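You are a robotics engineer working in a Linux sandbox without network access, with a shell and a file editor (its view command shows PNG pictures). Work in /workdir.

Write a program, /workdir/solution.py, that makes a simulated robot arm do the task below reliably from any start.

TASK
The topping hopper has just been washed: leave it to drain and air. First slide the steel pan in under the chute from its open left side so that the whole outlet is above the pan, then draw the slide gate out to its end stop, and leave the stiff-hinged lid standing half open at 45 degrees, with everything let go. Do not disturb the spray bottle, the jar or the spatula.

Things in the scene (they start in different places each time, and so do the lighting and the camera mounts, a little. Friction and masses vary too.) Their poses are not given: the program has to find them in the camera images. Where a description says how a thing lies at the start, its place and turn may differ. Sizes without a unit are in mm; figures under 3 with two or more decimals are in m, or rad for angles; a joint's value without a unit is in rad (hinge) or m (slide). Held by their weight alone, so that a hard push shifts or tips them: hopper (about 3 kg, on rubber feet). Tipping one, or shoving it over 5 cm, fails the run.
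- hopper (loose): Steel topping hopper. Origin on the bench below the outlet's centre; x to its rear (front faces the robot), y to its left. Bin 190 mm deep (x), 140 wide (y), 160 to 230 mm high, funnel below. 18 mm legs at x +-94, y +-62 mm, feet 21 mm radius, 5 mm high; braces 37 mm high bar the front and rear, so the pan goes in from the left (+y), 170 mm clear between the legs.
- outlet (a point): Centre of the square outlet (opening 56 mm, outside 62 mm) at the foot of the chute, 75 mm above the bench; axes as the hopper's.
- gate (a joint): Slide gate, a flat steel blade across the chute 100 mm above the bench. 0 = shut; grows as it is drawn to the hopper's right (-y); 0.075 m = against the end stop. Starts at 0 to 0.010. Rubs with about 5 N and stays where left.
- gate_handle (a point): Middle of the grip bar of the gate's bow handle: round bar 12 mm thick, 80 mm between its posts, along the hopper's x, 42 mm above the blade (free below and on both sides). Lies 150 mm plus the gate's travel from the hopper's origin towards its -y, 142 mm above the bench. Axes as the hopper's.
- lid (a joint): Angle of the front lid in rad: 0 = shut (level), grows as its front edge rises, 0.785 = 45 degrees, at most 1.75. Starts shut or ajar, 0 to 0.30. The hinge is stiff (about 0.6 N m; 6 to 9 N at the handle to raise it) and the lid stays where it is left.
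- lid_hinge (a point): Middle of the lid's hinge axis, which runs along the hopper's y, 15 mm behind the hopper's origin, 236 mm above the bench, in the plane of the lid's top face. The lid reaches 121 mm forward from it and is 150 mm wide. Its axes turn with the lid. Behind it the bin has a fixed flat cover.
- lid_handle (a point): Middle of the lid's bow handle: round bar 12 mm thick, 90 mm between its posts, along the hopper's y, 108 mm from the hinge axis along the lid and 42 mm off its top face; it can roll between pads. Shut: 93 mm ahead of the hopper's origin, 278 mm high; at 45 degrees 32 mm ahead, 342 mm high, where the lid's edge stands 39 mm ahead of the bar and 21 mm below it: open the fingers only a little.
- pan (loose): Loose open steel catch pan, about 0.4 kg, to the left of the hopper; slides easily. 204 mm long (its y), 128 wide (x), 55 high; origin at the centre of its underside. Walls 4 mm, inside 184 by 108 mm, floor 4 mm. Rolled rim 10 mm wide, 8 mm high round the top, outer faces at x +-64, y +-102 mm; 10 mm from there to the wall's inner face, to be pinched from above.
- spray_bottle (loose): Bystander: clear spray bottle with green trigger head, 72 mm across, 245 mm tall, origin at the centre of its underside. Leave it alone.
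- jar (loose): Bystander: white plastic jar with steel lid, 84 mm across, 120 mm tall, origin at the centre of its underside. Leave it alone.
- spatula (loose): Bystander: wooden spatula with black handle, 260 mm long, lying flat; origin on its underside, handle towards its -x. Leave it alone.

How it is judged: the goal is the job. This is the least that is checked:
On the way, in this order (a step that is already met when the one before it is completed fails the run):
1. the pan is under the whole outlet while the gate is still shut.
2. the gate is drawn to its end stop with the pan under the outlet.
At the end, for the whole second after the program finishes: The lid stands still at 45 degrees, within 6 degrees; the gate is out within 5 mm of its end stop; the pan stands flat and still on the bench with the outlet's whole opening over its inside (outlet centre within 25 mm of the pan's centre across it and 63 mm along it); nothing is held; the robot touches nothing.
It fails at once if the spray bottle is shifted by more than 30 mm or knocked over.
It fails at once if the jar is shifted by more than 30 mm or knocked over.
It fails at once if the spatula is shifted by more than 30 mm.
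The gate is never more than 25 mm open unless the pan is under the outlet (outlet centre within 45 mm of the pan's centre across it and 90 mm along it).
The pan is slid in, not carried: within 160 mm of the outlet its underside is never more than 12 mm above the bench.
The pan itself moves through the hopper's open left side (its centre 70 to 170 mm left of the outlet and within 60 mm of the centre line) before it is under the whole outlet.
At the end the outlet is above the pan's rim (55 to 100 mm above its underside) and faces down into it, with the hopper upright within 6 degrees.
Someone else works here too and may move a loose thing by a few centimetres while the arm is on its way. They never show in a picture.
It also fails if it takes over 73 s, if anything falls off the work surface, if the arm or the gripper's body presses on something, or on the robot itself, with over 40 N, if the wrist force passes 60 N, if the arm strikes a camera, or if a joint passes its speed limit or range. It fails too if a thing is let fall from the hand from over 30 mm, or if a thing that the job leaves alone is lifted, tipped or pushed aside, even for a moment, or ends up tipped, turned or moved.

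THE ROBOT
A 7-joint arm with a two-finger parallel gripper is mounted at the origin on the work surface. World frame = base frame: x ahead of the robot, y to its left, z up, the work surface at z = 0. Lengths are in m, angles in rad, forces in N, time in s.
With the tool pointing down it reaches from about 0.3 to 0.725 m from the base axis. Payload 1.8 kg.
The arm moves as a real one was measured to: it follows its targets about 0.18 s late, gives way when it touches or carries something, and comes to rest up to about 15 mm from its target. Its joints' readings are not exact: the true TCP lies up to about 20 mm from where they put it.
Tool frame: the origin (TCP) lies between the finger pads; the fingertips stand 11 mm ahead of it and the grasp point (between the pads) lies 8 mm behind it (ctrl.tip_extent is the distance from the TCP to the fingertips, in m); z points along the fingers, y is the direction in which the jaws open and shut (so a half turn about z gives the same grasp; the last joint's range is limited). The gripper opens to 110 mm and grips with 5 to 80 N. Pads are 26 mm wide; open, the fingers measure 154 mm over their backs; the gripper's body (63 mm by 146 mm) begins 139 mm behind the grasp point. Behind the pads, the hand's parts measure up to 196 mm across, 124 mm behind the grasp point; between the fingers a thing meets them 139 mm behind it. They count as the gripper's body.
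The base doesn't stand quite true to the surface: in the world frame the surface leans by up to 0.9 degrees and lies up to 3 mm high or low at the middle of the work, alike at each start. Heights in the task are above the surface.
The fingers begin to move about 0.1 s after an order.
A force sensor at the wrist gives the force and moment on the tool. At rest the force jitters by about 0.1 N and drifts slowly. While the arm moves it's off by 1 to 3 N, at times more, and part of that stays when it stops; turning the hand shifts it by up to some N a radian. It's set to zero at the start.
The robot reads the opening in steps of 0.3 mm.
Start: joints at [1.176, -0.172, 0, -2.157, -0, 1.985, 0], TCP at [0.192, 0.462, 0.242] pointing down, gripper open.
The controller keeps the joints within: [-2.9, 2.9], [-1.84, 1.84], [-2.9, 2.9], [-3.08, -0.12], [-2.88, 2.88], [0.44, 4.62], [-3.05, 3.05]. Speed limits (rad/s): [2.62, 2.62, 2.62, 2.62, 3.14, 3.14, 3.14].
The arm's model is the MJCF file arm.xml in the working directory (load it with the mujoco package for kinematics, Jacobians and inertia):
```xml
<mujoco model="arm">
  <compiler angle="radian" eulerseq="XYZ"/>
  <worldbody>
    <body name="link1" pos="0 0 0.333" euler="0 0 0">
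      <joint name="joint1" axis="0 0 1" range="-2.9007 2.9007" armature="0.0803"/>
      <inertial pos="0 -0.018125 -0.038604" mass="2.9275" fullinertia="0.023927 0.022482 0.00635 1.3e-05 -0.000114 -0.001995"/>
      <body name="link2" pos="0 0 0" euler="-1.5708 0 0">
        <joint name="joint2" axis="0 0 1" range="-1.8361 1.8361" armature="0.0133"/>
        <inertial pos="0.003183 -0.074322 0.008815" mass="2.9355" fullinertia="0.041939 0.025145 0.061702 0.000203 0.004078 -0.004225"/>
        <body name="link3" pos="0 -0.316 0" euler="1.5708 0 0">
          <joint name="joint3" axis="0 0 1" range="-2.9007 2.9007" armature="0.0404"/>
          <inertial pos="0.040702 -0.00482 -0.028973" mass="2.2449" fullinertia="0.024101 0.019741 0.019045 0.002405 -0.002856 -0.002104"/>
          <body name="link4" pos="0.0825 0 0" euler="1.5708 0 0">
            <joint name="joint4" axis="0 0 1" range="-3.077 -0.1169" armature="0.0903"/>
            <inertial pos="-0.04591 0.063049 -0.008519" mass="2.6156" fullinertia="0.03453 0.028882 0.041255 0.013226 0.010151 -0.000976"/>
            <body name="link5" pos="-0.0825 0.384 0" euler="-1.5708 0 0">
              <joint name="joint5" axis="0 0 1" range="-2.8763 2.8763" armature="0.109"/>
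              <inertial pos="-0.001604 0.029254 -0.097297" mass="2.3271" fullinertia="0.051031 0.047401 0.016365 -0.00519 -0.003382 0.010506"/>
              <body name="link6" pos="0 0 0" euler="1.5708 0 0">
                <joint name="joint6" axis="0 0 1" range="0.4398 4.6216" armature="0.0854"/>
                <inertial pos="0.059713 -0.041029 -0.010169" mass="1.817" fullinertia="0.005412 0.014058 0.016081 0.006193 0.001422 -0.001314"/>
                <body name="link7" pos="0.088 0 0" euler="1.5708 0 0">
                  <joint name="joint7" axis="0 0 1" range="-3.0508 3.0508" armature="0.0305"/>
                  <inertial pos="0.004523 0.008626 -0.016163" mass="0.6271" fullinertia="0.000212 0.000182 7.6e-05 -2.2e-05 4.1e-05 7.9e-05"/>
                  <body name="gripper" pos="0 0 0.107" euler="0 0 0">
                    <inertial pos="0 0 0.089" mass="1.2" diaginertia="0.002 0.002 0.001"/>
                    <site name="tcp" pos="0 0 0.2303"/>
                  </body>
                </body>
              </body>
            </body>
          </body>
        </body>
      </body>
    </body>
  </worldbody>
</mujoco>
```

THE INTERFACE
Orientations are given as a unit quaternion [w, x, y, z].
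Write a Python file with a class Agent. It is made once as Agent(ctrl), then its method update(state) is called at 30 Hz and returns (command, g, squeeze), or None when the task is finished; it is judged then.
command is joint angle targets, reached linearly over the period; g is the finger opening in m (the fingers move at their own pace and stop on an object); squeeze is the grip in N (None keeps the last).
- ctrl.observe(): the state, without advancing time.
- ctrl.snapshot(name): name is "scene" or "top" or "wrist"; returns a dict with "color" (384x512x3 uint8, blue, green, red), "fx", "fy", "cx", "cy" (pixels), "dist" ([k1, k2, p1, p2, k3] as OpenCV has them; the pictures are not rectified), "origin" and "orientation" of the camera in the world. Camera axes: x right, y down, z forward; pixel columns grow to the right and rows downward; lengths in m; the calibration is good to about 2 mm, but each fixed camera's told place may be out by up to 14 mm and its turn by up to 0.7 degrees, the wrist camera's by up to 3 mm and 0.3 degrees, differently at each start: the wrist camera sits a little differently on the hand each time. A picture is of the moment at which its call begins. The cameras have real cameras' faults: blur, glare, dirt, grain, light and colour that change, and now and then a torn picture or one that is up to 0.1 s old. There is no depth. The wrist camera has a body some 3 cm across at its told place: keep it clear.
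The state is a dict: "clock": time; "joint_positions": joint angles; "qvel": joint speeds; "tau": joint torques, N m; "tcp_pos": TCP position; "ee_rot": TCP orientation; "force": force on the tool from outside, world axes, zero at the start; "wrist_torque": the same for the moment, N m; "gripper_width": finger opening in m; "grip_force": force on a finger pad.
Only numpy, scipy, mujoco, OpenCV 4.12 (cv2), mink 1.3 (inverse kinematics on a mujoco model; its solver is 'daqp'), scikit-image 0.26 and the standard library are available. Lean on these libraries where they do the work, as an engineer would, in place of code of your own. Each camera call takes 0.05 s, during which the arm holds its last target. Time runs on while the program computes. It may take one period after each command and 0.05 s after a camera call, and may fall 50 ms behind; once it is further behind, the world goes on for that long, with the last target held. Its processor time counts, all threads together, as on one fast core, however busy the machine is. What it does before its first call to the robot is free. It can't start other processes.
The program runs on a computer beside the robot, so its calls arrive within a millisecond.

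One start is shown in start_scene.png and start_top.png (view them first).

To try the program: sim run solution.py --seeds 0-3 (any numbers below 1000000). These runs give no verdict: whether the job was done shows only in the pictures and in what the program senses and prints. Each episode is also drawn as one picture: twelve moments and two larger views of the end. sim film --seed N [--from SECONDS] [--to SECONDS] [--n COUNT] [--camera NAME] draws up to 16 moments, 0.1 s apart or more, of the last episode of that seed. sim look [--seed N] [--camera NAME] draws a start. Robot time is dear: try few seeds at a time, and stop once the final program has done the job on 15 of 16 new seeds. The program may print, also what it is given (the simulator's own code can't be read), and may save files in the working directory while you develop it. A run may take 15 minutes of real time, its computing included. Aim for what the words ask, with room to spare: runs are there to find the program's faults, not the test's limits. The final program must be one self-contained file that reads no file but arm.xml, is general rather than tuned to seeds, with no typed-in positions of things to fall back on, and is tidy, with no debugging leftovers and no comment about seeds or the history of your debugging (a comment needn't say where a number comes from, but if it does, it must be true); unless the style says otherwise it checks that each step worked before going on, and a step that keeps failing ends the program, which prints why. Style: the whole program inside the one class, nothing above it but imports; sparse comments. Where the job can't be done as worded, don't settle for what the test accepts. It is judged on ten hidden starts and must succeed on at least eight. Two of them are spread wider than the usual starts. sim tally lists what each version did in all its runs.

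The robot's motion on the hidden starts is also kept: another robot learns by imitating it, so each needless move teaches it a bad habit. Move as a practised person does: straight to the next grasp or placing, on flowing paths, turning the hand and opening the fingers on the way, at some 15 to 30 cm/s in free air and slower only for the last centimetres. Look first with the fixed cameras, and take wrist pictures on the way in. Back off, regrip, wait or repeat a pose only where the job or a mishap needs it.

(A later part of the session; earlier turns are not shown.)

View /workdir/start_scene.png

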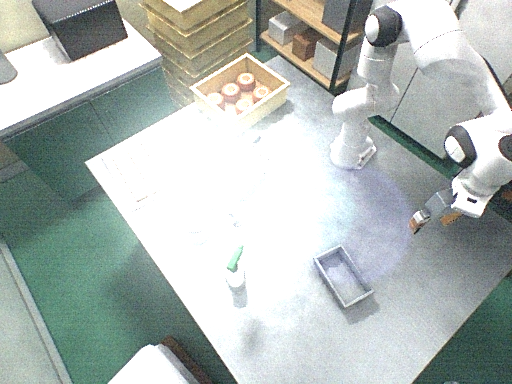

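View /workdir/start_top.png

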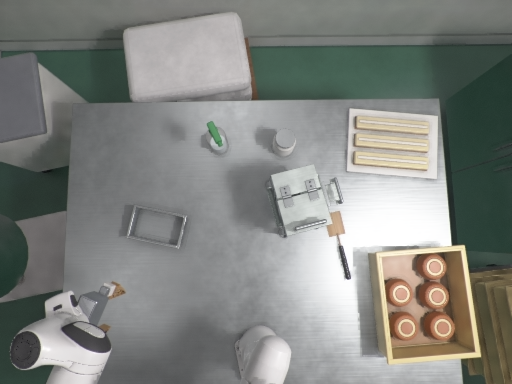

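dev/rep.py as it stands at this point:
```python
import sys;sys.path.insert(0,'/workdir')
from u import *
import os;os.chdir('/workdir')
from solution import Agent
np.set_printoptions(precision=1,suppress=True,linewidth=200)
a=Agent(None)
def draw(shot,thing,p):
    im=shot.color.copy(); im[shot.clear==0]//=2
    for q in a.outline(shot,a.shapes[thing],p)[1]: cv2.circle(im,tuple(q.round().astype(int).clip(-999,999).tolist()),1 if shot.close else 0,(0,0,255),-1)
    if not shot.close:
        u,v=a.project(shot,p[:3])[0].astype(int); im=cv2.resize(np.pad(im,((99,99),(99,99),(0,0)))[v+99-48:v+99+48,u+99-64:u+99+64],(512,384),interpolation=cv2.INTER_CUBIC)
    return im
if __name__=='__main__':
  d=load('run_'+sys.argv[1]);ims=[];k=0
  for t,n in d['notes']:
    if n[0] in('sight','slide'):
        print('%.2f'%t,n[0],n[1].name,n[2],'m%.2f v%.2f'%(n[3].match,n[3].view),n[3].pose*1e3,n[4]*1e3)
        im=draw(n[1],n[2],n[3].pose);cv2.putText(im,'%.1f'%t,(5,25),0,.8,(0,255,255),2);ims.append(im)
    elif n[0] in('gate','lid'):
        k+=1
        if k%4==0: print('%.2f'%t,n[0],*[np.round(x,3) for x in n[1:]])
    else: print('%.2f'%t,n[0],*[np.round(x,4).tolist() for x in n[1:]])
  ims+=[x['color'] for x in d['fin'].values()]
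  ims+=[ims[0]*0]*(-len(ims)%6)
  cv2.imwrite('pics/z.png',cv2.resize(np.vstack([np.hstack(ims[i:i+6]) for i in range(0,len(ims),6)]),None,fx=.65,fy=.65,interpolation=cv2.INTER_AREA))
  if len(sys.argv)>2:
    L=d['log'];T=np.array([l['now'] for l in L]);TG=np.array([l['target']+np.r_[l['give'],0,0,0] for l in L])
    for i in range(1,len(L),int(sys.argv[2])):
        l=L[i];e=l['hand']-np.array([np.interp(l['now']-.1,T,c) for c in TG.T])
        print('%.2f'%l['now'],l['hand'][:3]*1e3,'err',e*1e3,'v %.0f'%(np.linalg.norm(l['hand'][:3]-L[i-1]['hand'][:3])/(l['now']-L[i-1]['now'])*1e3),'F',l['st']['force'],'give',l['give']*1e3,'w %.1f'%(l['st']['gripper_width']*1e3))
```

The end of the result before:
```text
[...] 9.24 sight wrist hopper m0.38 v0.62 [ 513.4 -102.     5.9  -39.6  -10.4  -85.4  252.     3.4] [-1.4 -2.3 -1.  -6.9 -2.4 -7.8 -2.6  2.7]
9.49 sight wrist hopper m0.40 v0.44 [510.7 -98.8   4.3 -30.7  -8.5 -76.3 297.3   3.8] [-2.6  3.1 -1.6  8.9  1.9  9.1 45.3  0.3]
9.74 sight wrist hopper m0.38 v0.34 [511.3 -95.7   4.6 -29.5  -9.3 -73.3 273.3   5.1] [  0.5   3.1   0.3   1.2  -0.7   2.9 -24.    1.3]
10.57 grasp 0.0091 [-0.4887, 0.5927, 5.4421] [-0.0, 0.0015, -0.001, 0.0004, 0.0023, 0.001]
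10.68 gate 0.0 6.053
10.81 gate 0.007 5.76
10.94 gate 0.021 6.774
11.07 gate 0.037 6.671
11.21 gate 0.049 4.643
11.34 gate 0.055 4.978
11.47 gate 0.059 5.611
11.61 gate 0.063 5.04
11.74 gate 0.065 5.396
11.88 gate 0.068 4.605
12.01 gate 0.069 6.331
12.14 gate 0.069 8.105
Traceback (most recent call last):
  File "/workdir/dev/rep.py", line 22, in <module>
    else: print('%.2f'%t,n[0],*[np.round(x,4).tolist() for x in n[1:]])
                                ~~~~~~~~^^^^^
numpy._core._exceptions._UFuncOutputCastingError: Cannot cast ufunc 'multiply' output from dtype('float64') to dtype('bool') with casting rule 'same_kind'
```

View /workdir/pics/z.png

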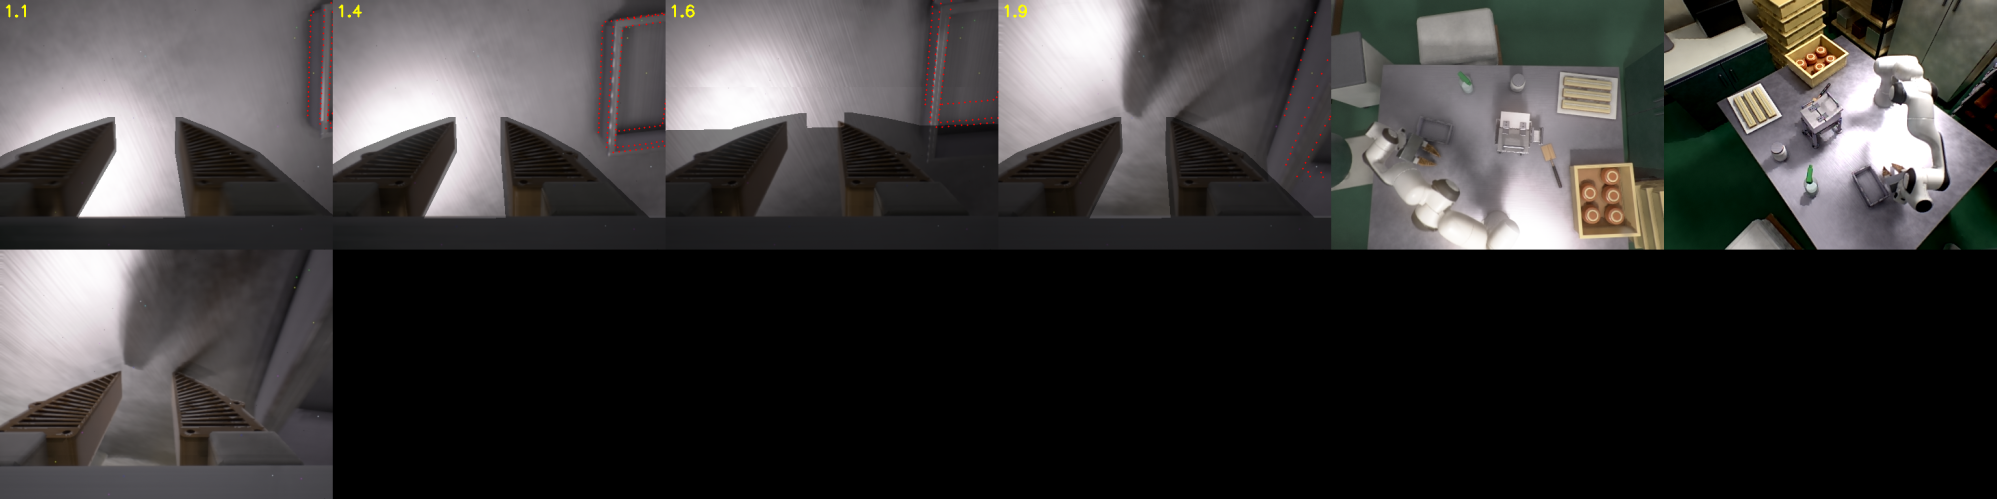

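```bash
cd /workdir/dev; sed -i 's/np.round(x,4).tolist()/np.round(np.array(x,float),4).tolist()/' rep.py; python rep.py 4 5 | tail -n +30
```

View /workdir/pics/z.png

View /workdir/pics/film_65_4.png

```text
11.88 gate 0.068 4.605
12.01 gate 0.069 6.331
12.14 gate 0.069 8.105
12.21 gate end 0.0691 0.0699 1.0
13.59 sight wrist hopper m0.38 v0.50 [511.5 -99.1   6.7 -33.7  -8.5 -70.  243.3  73.5] [  0.2  -3.3   2.1  -4.2   0.8   3.3 -30.   -0.7]
13.84 sight wrist hopper m0.39 v0.54 [512.7 -98.4   7.9 -33.4  -7.1 -71.9 257.3  72.4] [ 1.2  0.7  1.2  0.3  1.3 -1.9 14.  -1.1]
14.07 sight wrist hopper m0.39 v0.50 [514.2 -97.6   9.1 -34.5  -8.8 -72.7 257.   68.6] [ 1.5  0.8  1.2 -1.1 -1.7 -0.8 -0.3 -3.8]
14.32 sight wrist hopper m0.35 v0.49 [516.5 -95.4   8.7 -33.3  -6.3 -75.9 262.1  68.6] [ 2.3  2.2 -0.4  1.2  2.5 -3.2  5.2  0. ]
15.19 grasp 0.0087 [-1.7844, 1.6908, 3.3464] [-0.0002, -0.0001, 0.0016, 0.0001, -0.0007, -0.001]
15.22 lid -0.181 [ 0.6 -0.6 -0.7]
15.36 lid -7.351 [-2.6 -1.3 -7.3]
15.49 lid -6.808 [-4.2  0.3 -5.4]
15.62 lid -6.869 [-6.1 -0.6 -3.7]
15.76 lid -6.602 [-5.  -0.6 -4.3]
15.89 lid -5.855 [-5.1 -1.3 -3.1]
16.02 lid -7.48 [-6.2 -0.8 -4.3]
16.16 lid -7.072 [-5.9 -0.2 -4.1]
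16.64 sight wrist hopper m0.42 v0.33 [516.7 -96.5   6.  -36.4 -14.2 -74.  793.9  68.6] [ 0.2 -1.1 -2.8 -3.1 -7.9  1.9  8.5  0. ]
17.49 sight wrist hopper m0.46 v0.41 [515.7 -97.6   6.  -38.  -10.5 -75.7 791.6  68.6] [-1.1 -1.   0.1 -1.7  3.7 -1.7 -2.3  0. ]
0.91 [192.5 461.9 251. ] err [-0.9  0.1  0.1  1.1 -0.3 -0.5] v 1 F [ 0.   0.1 -0. ] give [0. 0. 0.] w 110.6
1.07 [197.9 461.1 250.2] err [-3.2  0.   0.3  6.  -0.6 -6.8] v 83 F [-0.8  0.9  1.2] give [0. 0. 0.] w 109.9
1.24 [228.4 456.7 246.9] err [-2.6 -1.5  1.   6.3 -4.7 -8.7] v 250 F [-0.5 -0.9  0.8] give [0. 0. 0.] w 109.9
1.41 [279.8 451.9 239. ] err [ 1.9 -2.   0.2  3.6 -3.9 -8.4] v 330 F [ 2.2 -0.7 -1. ] give [0. 0. 0.] w 109.9
1.62 [344.  447.8 223.1] err [-2.5 -1.4 -4.6 -0.7  0.9 -3.7] v 295 F [-1.7 -0.7  0.5] give [0. 0. 0.] w 55.3
1.84 [410.  445.  213.7] err [ 0.2 -2.1 -5.  -6.   4.3 -1.8] v 295 F [3.2 0.2 0.1] give [0. 0. 0.] w 46.2
2.06 [458.4 444.1 209.3] err [ 4.5 -1.6  1.2  4.5  0.1 -3.8] v 168 F [2.3 0.5 2.4] give [0. 0. 0.] w 45.9
2.27 [481.5 445.1 192.9] err [-0.6 -0.2  2.5  2.2  1.6 -0.9] v 137 F [ 0.1 -0.2  1.9] give [0. 0. 0.] w 45.9
2.44 [492.9 450.1 160.7] err [-0.1 -0.6  3.9 -3.7  3.7  1.7] v 275 F [ 0.6 -1.   2. ] give [0. 0. 0.] w 45.9
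2.66 [499.2 461.8  97.6] err [ 1.3  3.1 -6.1  4.6  5.1  7.6] v 245 F [ 1.1  0.6 -0.7] give [0. 0. 0.] w 45.9
2.83 [499.2 460.5  72.7] err [ 1.4  0.4 -6.  -1.2  1.   4.2] v 100 F [ 0.6  0.3 -0.1] give [0. 0. 0.] w 45.9
2.99 [497.9 461.3  61.7] err [ 0.1  0.9 -0.9  0.2 -1.2  2.6] v 51 F [ 0.4  1.  -0.2] give [0. 0. 0.] w 45.9
3.16 [497.1 461.1  55.6] err [-0.6  0.8  1.8  2.7  1.   2.2] v 22 F [ 0.2  0.1 -0.5] give [0. 0. 0.] w 45.9
3.42 [497.3 461.   55.8] err [-0.5  0.8  2.   2.  -0.3  3.2] v 9 F [ 0.2 -0.5  0.3] give [ 0.   0.  -0.4] w 8.1
3.64 [498.  456.8  55.7] err [ 0.6  9.4  2.3  4.2 -3.9 -1.7] v 65 F [-0.4  4.8 -0.8] give [ 0.   0.  -0.4] w 8.1
3.86 [504.7 424.   57.6] err [  8.6  10.8   6.5  20.  -21.6  -5.8] v 203 F [ 0.5  1.5 -1.4] give [ 0.   0.  -4.2] w 7.7
4.03 [495.8 380.   54.8] err [ 0.9 -4.9  6.5 -3.5  0.7 -3.8] v 254 F [ 0.7 -0.   4.5] give [ 0.   0.  -3.5] w 8.1
4.24 [488.2 345.4  54.6] err [-4.8 -2.6  5.5 -3.5  2.2 -0.7] v 122 F [0.4 0.7 5. ] give [ 0.   0.  -2.5] w 8.1
4.41 [486.9 321.6  54.5] err [-3.8  2.8  4.6  0.3 -2.3  1.8] v 170 F [-0.3  2.   8. ] give [ 0.   0.  -1.4] w 8.1
4.62 [486.7 279.   54.5] err [-1.  -1.8  3.7 -2.7  0.9 -1.1] v 199 F [1.4 1.2 4.7] give [ 0.   0.  -0.6] w 8.1
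4.79 [484.8 249.1  54.4] err [-0.3 -2.   3.1 -1.2  1.4 -1.6] v 170 F [ 0.9 -0.3  7.1] give [0.  0.  0.8] w 8.1
5.01 [479.6 213.1  54.3] err [-2.8  0.3  1.8 -1.2  1.6  0.5] v 167 F [-0.7  2.4  5. ] give [0.  0.  1.4] w 8.1
5.17 [478.7 184.2  54.3] err [-2.2  0.9  1.5 -0.9  1.1  0.4] v 181 F [0.3 2.5 4.7] give [0.  0.  1.8] w 8.1
5.39 [478.2 144.9  54.3] err [-0.7 -1.5  0.8 -0.7  1.6 -1. ] v 170 F [-0.5  0.9  4.2] give [0.  0.  2.5] w 8.1
5.61 [475.6 111.4  54.4] err [-1.   0.8  0.3 -0.3  1.   0.7] v 152 F [1.1 2.1 4.1] give [0. 0. 3.] w 8.1
5.78 [473.5  85.2  54.4] err [-1.5  1.4 -0.9 -0.1  1.2  0.8] v 161 F [-0.2  0.7  4.2] give [0.  0.  3.9] w 8.1
5.94 [471.8  57.4  54.5] err [-1.5  0.6 -1.9 -0.2  3.2 -0.5] v 169 F [0.3 0.7 3.1] give [0.  0.  3.7] w 8.1
6.11 [470.9  33.3  54.6] err [-1.  -1.8 -1.9 -0.4  2.5 -0.9] v 120 F [0.2 0.8 2.5] give [0.  0.  3.4] w 8.1
6.28 [470.2  19.7  54.6] err [-0.7 -1.2 -1.5  0.2  1.4 -0.2] v 59 F [-0.3  0.8  4.6] give [0.  0.  3.4] w 8.1
6.44 [469.7  14.5  54.6] err [-0.7  0.1 -1.8  0.7  1.1  0.2] v 4 F [ 0.4 -0.6  5.8] give [0.  0.  3.8] w 8.1
6.61 [469.8  14.6  54.8] err [ 0.  -0.   0.   0.7  0.1 -0.5] v 1 F [0.3 0.5 2.3] give [0. 0. 0.] w 8.1
6.78 [469.8  15.   54.8] err [ 0.   0.4  0.   1.1 -0.2  0.3] v 4 F [0.6 0.1 0.2] give [0. 0. 0.] w 26.2
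6.94 [470.   17.5  58.8] err [ 0.3 -0.3 -4.3  1.2 -1.7  0.3] v 71 F [ 1.1  0.4 -0.6] give [0. 0. 0.] w 26.9
7.11 [468.5  28.   85.8] err [ 1.9 -0.9 -6.1  0.8  0.1 -6.8] v 246 F [ 0.5 -0.3 -3.4] give [0. 0. 0.] w 26.9
7.28 [455.7  45.9 135.6] err [ 3.8  1.7  0.1  2.  -2.2 -5.5] v 356 F [1.4 0.8 1.1] give [0. 0. 0.] w 26.9
7.44 [433.   57.4 185.9] err [ 0.9  3.4  5.6  1.4 -6.2 -2.8] v 315 F [-1.5  1.8 -0. ] give [0. 0. 0.] w 42.4
7.61 [415.1  58.4 229.8] err [-2.3  0.4  1.9  0.7 -5.  -1.3] v 274 F [-0.   0.7  1.5] give [0. 0. 0.] w 44.1
7.78 [406.4  53.8 274.8] err [-1.  -0.2 -1.1 -1.2 -0.7  0.6] v 283 F [ 1.6 -1.   0.5] give [0. 0. 0.] w 44.1
7.94 [403.5  38.4 318.9] err [ 0.5  1.9  1.  -0.9  0.5  8.7] v 277 F [-0.   5.3  0.5] give [0. 0. 0.] w 44.1
8.11 [405.2   5.4 347.3] err [ 0.3 -0.9  3.   2.5 -0.8  0. ] v 259 F [-0.8  0.1 -0.1] give [0. 0. 0.] w 44.1
8.28 [409.2 -32.9 359.1] err [-1.8 -3.6  0.1  3.   2.7 -5.4] v 231 F [0.2 1.2 0.6] give [0. 0. 0.] w 44.1
8.44 [417.7 -68.5 364.8] err [-2.  -0.9 -2.2  1.2  1.1 -3. ] v 223 F [-2.   0.6 -0.2] give [0. 0. 0.] w 44.1
8.61 [ 428.9 -106.2  369.1] err [-1.5  1.3 -1.8 -0.5  1.2 -0.4] v 249 F [-0.6 -1.  -0.8] give [0. 0. 0.] w 44.1
8.78 [ 442.5 -147.9  370.5] err [ 0.3  0.5 -1.1 -2.  -2.3  0.7] v 267 F [1.8 1.3 0.8] give [0. 0. 0.] w 44.1
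8.99 [ 459.3 -201.7  365.9] err [ 0.1  0.2 -1.4 -0.9 -0.5  1.5] v 258 F [ 2.8  1.4 -0.8] give [0. 0. 0.] w 44.1
9.16 [ 471.5 -243.2  356.4] err [ 2.   0.4 -2.1  2.   2.1  6.1] v 266 F [ 0.5 -0.   2. ] give [0. 0. 0.] w 44.1
9.38 [ 480.9 -287.4  324.7] err [-0.7 -5.8  4.2  5.4  4.3 -5.3] v 270 F [ 0.7 -3.6  3.6] give [0. 0. 0.] w 44.1
9.59 [ 487.9 -276.   254.9] err [ 0.7 -1.2 -3.5  1.9 10.   1.9] v 358 F [-0.4  0.   2.1] give [0. 0. 0.] w 44.1
9.81 [ 492.5 -252.   199. ] err [ 0.4  9.5 -4.8 -0.8  9.5  5.5] v 196 F [ 1.2  0.5 -0.9] give [0. 0. 0.] w 44.1
9.97 [ 493.  -251.8  179. ] err [-2.1  2.4  1.5 -3.3  0.5  0.2] v 90 F [-0.3 -0.4  0.7] give [0. 0. 0.] w 44.1
10.14 [ 494.9 -252.2  165.4] err [-2.2 -2.8  4.1 -3.8 -3.3 -2.8] v 87 F [-0.1  0.1  0.5] give [0. 0. 0.] w 44.1
10.31 [ 498.3 -246.2  152.2] err [-0.2  0.2  0.9 -2.8  1.   1.3] v 80 F [ 0.5  0.5 -1.3] give [0. 0. 0.] w 44.1
10.47 [ 499.1 -244.   149.8] err [ 0.6  2.3 -1.2 -1.2  3.4  4.4] v 7 F [-0.   0.6  0.1] give [0. 0. 0.] w 39.2
10.64 [ 498.5 -244.8  150.3] err [ 0.   1.5 -0.7  0.6  1.8  0.8] v 2 F [ 0.7  2.1 -2.2] give [-0.1  0.   0.6] w 8.7
10.81 [ 497.9 -252.1  150.3] err [-0.2  6.1 -1.4  1.7  0.3  0. ] v 80 F [ 1.1  6.5 -3.2] give [ 0.5 -0.   0.2] w 8.7
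10.97 [ 496.2 -269.9  150.4] err [-0.8  4.9 -1.5  5.9 -1.8 -1. ] v 116 F [ 2.3  8.  -2.1] give [ 0.9 -0.1  0.4] w 8.7
11.14 [ 494.6 -287.9  150.6] err [-1.7  1.3 -2.1  5.7 -2.3 -1.7] v 93 F [ 1.5  6.2 -2.1] give [ 0.9 -0.   0.7] w 8.7
11.31 [ 493.7 -298.6  150.7] err [-1.9 -0.  -2.6  2.7 -0.8 -1.4] v 47 F [ 0.2  5.7 -2.8] give [ 0.6 -0.   0.9] w 8.7
11.47 [ 493.2 -304.   150.8] err [-1.4  0.7 -2.6  1.7 -1.8 -2. ] v 27 F [ 1.3  6.4 -3.1] give [ 0.3 -0.   0.6] w 8.7
11.64 [ 492.8 -308.   150.8] err [-1.5  0.7 -2.3  0.5 -2.3 -3.5] v 21 F [ 1.   5.7 -3. ] give [ 0.3 -0.   0.2] w 8.7
11.81 [ 492.6 -311.3  150.8] err [-1.6  0.7 -2.   0.4 -2.  -3.4] v 19 F [ 0.7  6.  -1.9] give [ 0.4 -0.   0.1] w 8.7
11.97 [ 492.4 -313.3  150.8] err [-1.5  2.  -2.2  3.4 -0.3 -1.8] v 4 F [ 0.7  6.8 -2. ] give [ 0.5 -0.   0.1] w 8.7
12.14 [ 492.3 -313.5  150.7] err [-1.5  5.1 -2.4  8.   2.3 -0.7] v 1 F [ 0.9  9.  -1.9] give [ 0.6 -0.   0.1] w 8.7
12.31 [ 492.2 -312.9  150.5] err [ 0.   0.7 -0.2  2.8  1.8  1.8] v 21 F [-0.   2.   0.4] give [0. 0. 0.] w 8.7
12.47 [ 492.5 -312.7  150.6] err [ 0.3  0.9 -0.1  2.7  1.6  2.3] v 1 F [0.3 0.8 0. ] give [0. 0. 0.] w 37.8
12.64 [ 492.7 -315.2  159. ] err [ 2.1  1.4 -4.5 -1.4 -2.1  2.9] v 109 F [ 0.6  1.1 -1.5] give [0. 0. 0.] w 39.9
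12.81 [ 487.  -321.2  194. ] err [ 1.9 -0.8 -4.1 -3.3 -0.7  4.3] v 284 F [ 2.2 -0.4 -1.7] give [0. 0. 0.] w 39.9
12.97 [ 476.1 -319.4  248.2] err [ 0.4 -3.2  3.7 -3.8 -4.3  3.5] v 334 F [0.4 0.4 2.4] give [0. 0. 0.] w 39.9
13.14 [ 464.7 -305.   294.5] err [-0.8 -2.2  7.6 -3.5 -5.9  1.7] v 271 F [ 0.3 -0.3 -0.8] give [0. 0. 0.] w 39.9
13.31 [ 455.5 -282.3  326.5] err [ 0.1 -0.4  2.8 -1.3 -1.3  2.5] v 231 F [-0.6  1.3  1.5] give [0. 0. 0.] w 39.9
13.47 [ 446.8 -254.5  351.9] err [ 0.9 -0.  -1.3  1.4  3.   2.9] v 236 F [0.9 0.1 0.7] give [0. 0. 0.] w 39.9
13.69 [ 435.1 -211.6  380.9] err [ 0.1 -0.   0.6  0.4  1.7  3.4] v 241 F [-0.3  2.4  1.5] give [0. 0. 0.] w 39.9
13.96 [ 422.  -154.   398.8] err [-1.9 -0.9 -0.7  0.5  3.5 21.7] v 203 F [-0.5  2.2  1.2] give [0. 0. 0.] w 39.9
14.18 [ 416.7 -107.3  402.8] err [-1.5 -3.7 -2.2  2.8  9.7  8.4] v 249 F [1.6 0.6 1.5] give [0. 0. 0.] w 39.9
14.39 [421.7 -69.  372.4] err [ -0.6  10.    0.7  -9.    1.8 -26.9] v 282 F [2.  3.2 0.5] give [0. 0. 0.] w 39.9
14.56 [426.1 -80.9 334.7] err [ -2.8  -1.7  -9.5   0.7   9.7 -22.8] v 183 F [ 1.1 -1.4 -0.4] give [0. 0. 0.] w 39.9
14.72 [432.9 -85.4 319.7] err [-0.3 -6.2 -6.4  3.9  6.4 -4.6] v 68 F [ 0.7  0.  -1.3] give [0. 0. 0.] w 39.9
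14.89 [437.  -79.1 314.5] err [1.2 0.4 0.  1.9 0.5 1.9] v 49 F [ 1.5  1.1 -1.3] give [0. 0. 0.] w 39.9
15.06 [437.  -77.2 313.6] err [ 0.7  2.3  1.1 -0.6 -0.8  1.3] v 11 F [ 0.8  0.6 -0.6] give [0. 0. 0.] w 39.9
15.22 [436.  -79.4 314.1] err [-0.2  0.1  1.7  2.  -1.2 -1.1] v 7 F [ 1.3  0.5 -1.8] give [-0.3  0.2  0.2] w 8.7
15.39 [436.5 -79.5 314.4] err [ -3.1   0.   -2.3  -0.9 -15.5   0.1] v 8 F [-2.3 -0.2 -7.5] give [ 0.6 -0.4 -0.4] w 8.7
15.56 [442.3 -80.5 321.6] err [-6.6 -0.1 -4.6 -3.1  1.4 -0.3] v 84 F [-3.7 -0.5 -6.7] give [ 0.5 -0.9 -0.4] w 8.7
15.72 [453.7 -81.8 332.8] err [-4.8 -0.4 -2.5  0.9 10.5 -1.6] v 99 F [-4.  -0.3 -5.3] give [ 0.1 -1.6  0. ] w 8.7
15.89 [465.1 -82.8 341.2] err [-3.2 -0.1 -1.4  2.6 10.8 -1.5] v 72 F [-4.4 -0.3 -4.2] give [ 0.1 -2.3 -0. ] w 8.7
16.06 [473.1 -83.4 346. ] err [-2.5  0.4 -0.7  2.1 10.8  1.2] v 47 F [-6.3  0.  -4.6] give [ 0.1 -3.  -0.2] w 8.7
16.23 [478.6 -83.8 348.7] err [-2.   1.  -0.1  3.4  5.5  1.6] v 30 F [-5.8  1.1 -4.7] give [ 0.4 -3.4 -0.7] w 8.7
16.39 [481.8 -84.1 350.2] err [-1.3  1.4  0.7  4.5  5.6  0.8] v 9 F [-5.4  1.2 -1.8] give [ 0.3 -4.  -0.7] w 8.7
16.56 [481.5 -83.9 350.1] err [-0.3  0.1 -0.1 -0.1  1.1 -0. ] v 12 F [-1.  -0.2 -1.7] give [0. 0. 0.] w 8.7
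16.77 [481.5 -84.  350.1] err [-0.  -0.  -0.  -0.   0.1 -0. ] v 1 F [ 0.7  0.7 -0.1] give [0. 0. 0.] w 13.7
16.94 [481.6 -84.  350.2] err [-0.2 -0.  -0.7 -0.1 -0.3 -0. ] v 6 F [ 0.2  0.8 -0.9] give [0. 0. 0.] w 33.2
17.11 [486.6 -83.8 363.7] err [-1.4  0.1 -3.9 -0.4 -2.3 -0.7] v 153 F [-0.1  0.4 -2.8] give [0. 0. 0.] w 34.0
17.27 [495.7 -83.1 391.3] err [-0.6  0.8  1.6 -0.2 -4.9 -2. ] v 143 F [ 1.3 -0.3  1.5] give [0. 0. 0.] w 34.0
```

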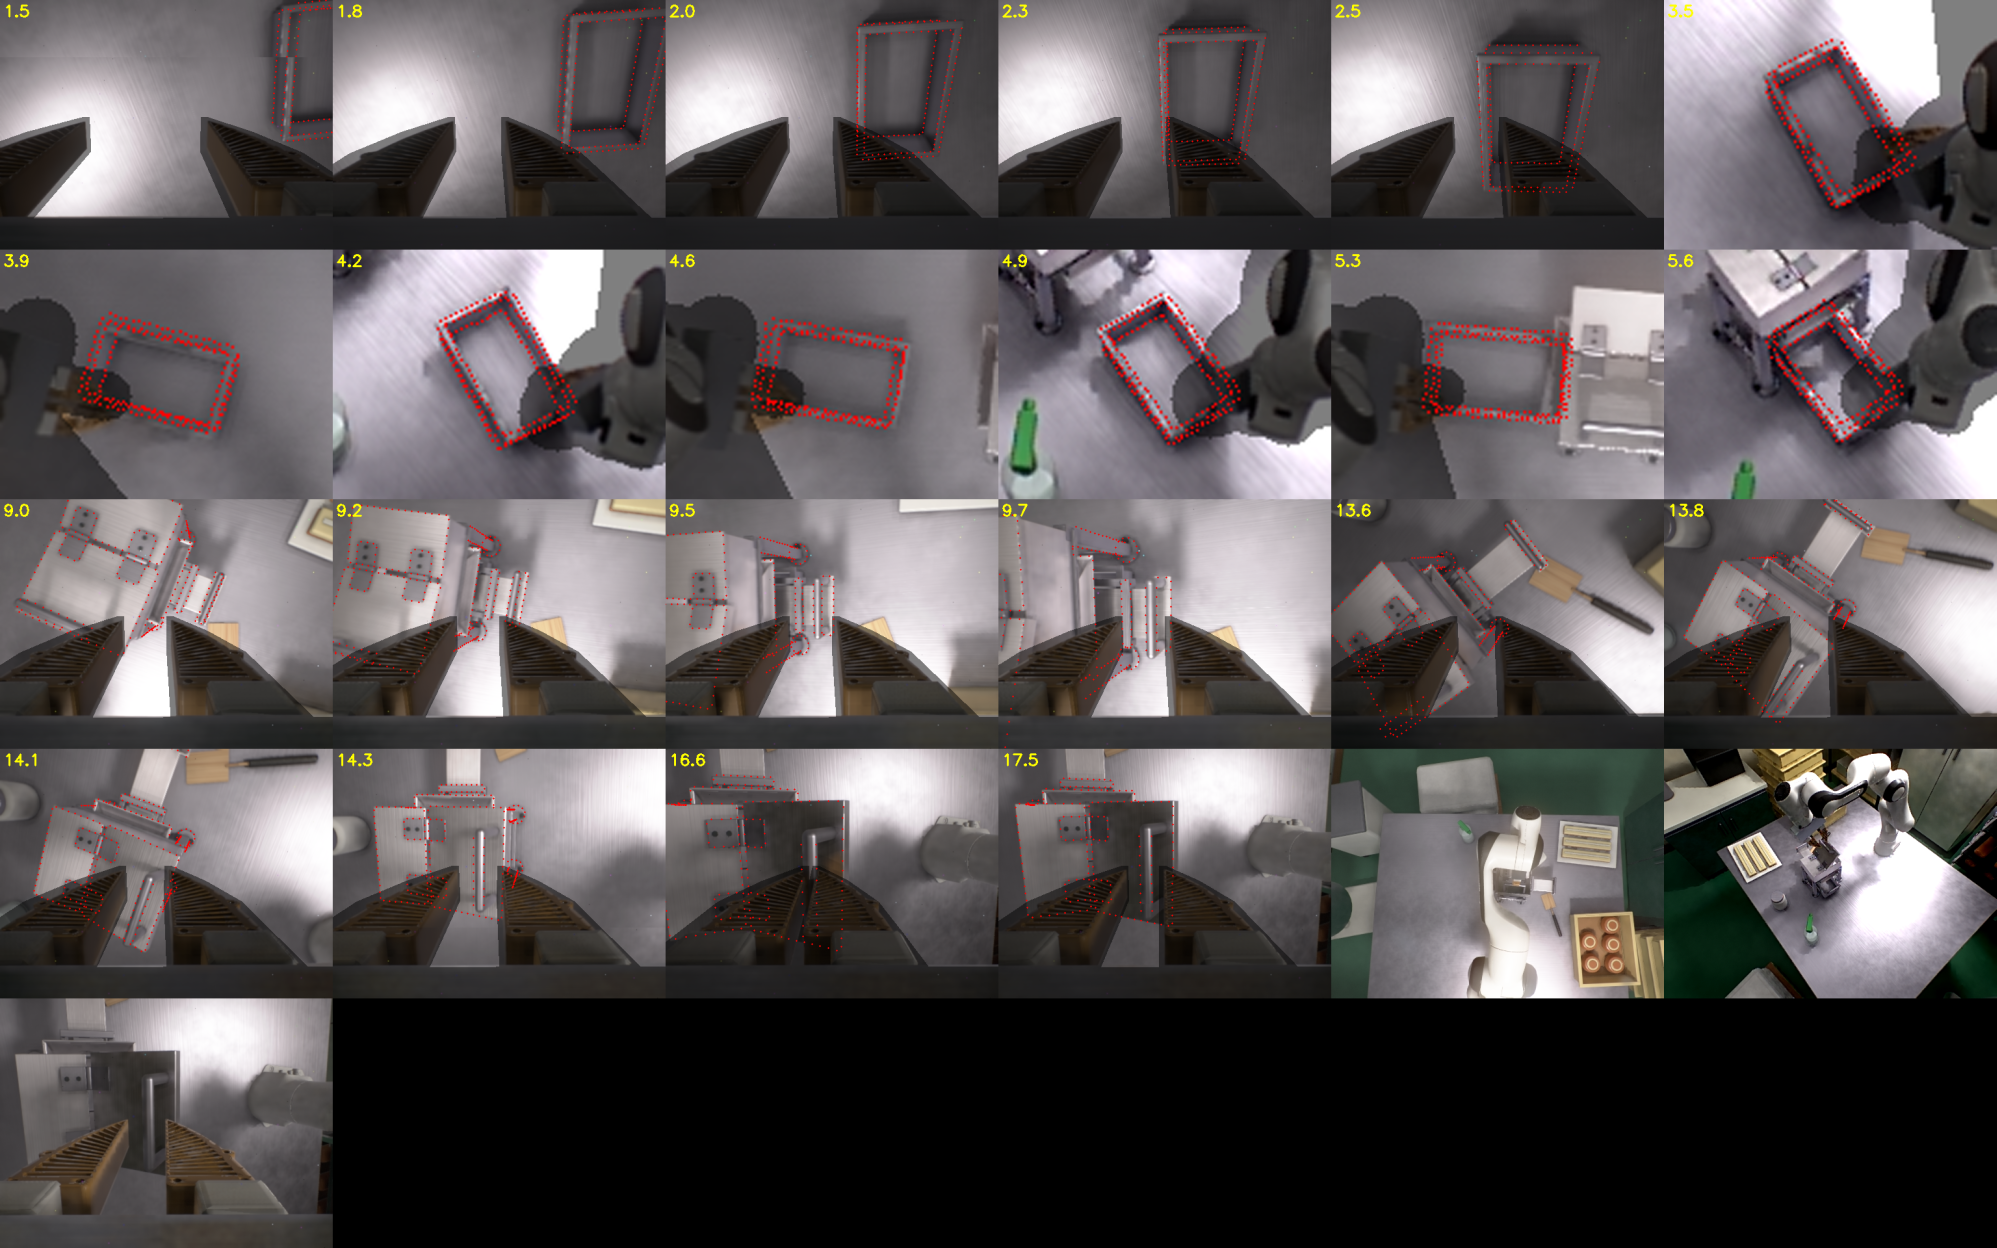

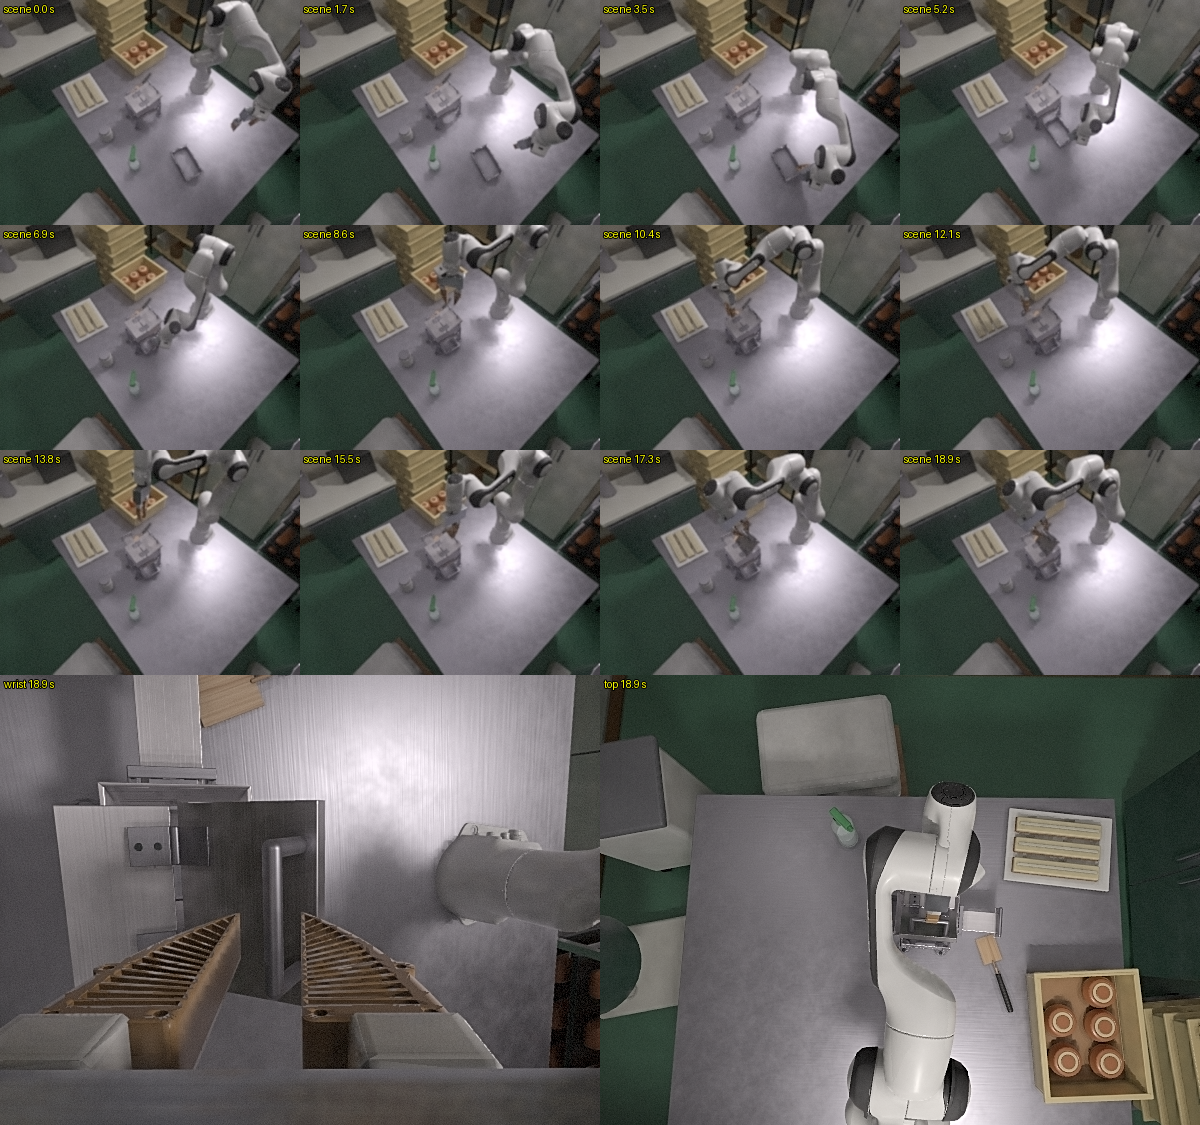

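```bash
cd /workdir/dev; cat > tp2.py <<'E'
from rep import *
class C:
    def snapshot(s,n): return s.d[n][0]
    def observe(s): return s.d['st']
a.ctrl=C()
for s in (1,7,10,11,13,19,24,28,33,53,57,59):
    a.ctrl.d=load(f'cap_{s}');a.state=a.ctrl.d['st'];list(a.look_around());h=a.hopper.copy();o=[]
    piv=np.array([.094,-.062,0,0,0,0])
    sh=a.picture('top');c=sh.color.astype(int);m=(c[...,2]-c[...,0]>35)&(c[...,2]-c[...,1]>12)
    P=np.array([a.compose(a.inverse(h[:6]),np.r_[a.on_level(sh,p,0),0,0,0])[:2] for p in np.argwhere(m)[::9,::-1]])
    for ph in np.radians(np.arange(0,25,3)):
        a.hopper=np.r_[a.compose(a.compose(h,piv+[0,0,0,0,0,ph]),-piv),0,0]
        o.append(round(a.plan_route(a.pan,.026)[1]*1e3))
    print(s,h[[0,1,5]]*1e3,o,'spatula',np.linalg.norm(P-[-.085,-.12],axis=1).min().round(3))
E
OMP_NUM_THREADS=1 python tp2.py
```

```text
1 [ 679.2  -20.6 -102.8] [-37, -24, -12, -1, 6, 8, 9, 9, 9] spatula 0.232
7 [ 567.5  -38.8 -315.3] [2, 7, 9, 9, 9, 10, 10, 10, 12] spatula 0.132
10 [ 633.2 -194.8 -458.3] [-8, -1, 4, 7, 8, 9, 9, 9, 9] spatula 0.073
11 [ 643.5 -160.2 -622.1] [-51, -45, -32, -31, -25, -17, -8, 1, 7] spatula 0.108
13 [ 603.5  -32.3 -440.4] [5, 8, 9, 9, 9, 9, 9, 9, 9] spatula 0.134
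19 [ 600.9  -18.4 -452.5] [-35, -20, -8, 4, 8, 9, 10, 10, 10] spatula 0.139
24 [ 612.6 -160.1 -325.6] [6, 8, 9, 9, 9, 9, 9, 10, 10] spatula 0.05
28 [ 668.5   84.4 -322.7] [-37, -23, -9, 2, 6, 8, 9, 9, 9] spatula 0.322
33 [ 631.2   -4.1 -156.1] [-9, -1, 8, 9, 9, 9, 9, 9, 9] spatula 0.251
53 [663.1  -0.9 -68.5] [-53, -42, -30, -19, -18, -9, 1, 7, 9] spatula 0.221
57 [ 682.6  -92.5 -288.4] [-31, -24, -11, 5, 8, 9, 9, 9, 9] spatula 0.086
59 [ 629.7   60.1 -232.5] [-15, -4, 5, 8, 9, 10, 10, 10, 10] spatula 0.275
```

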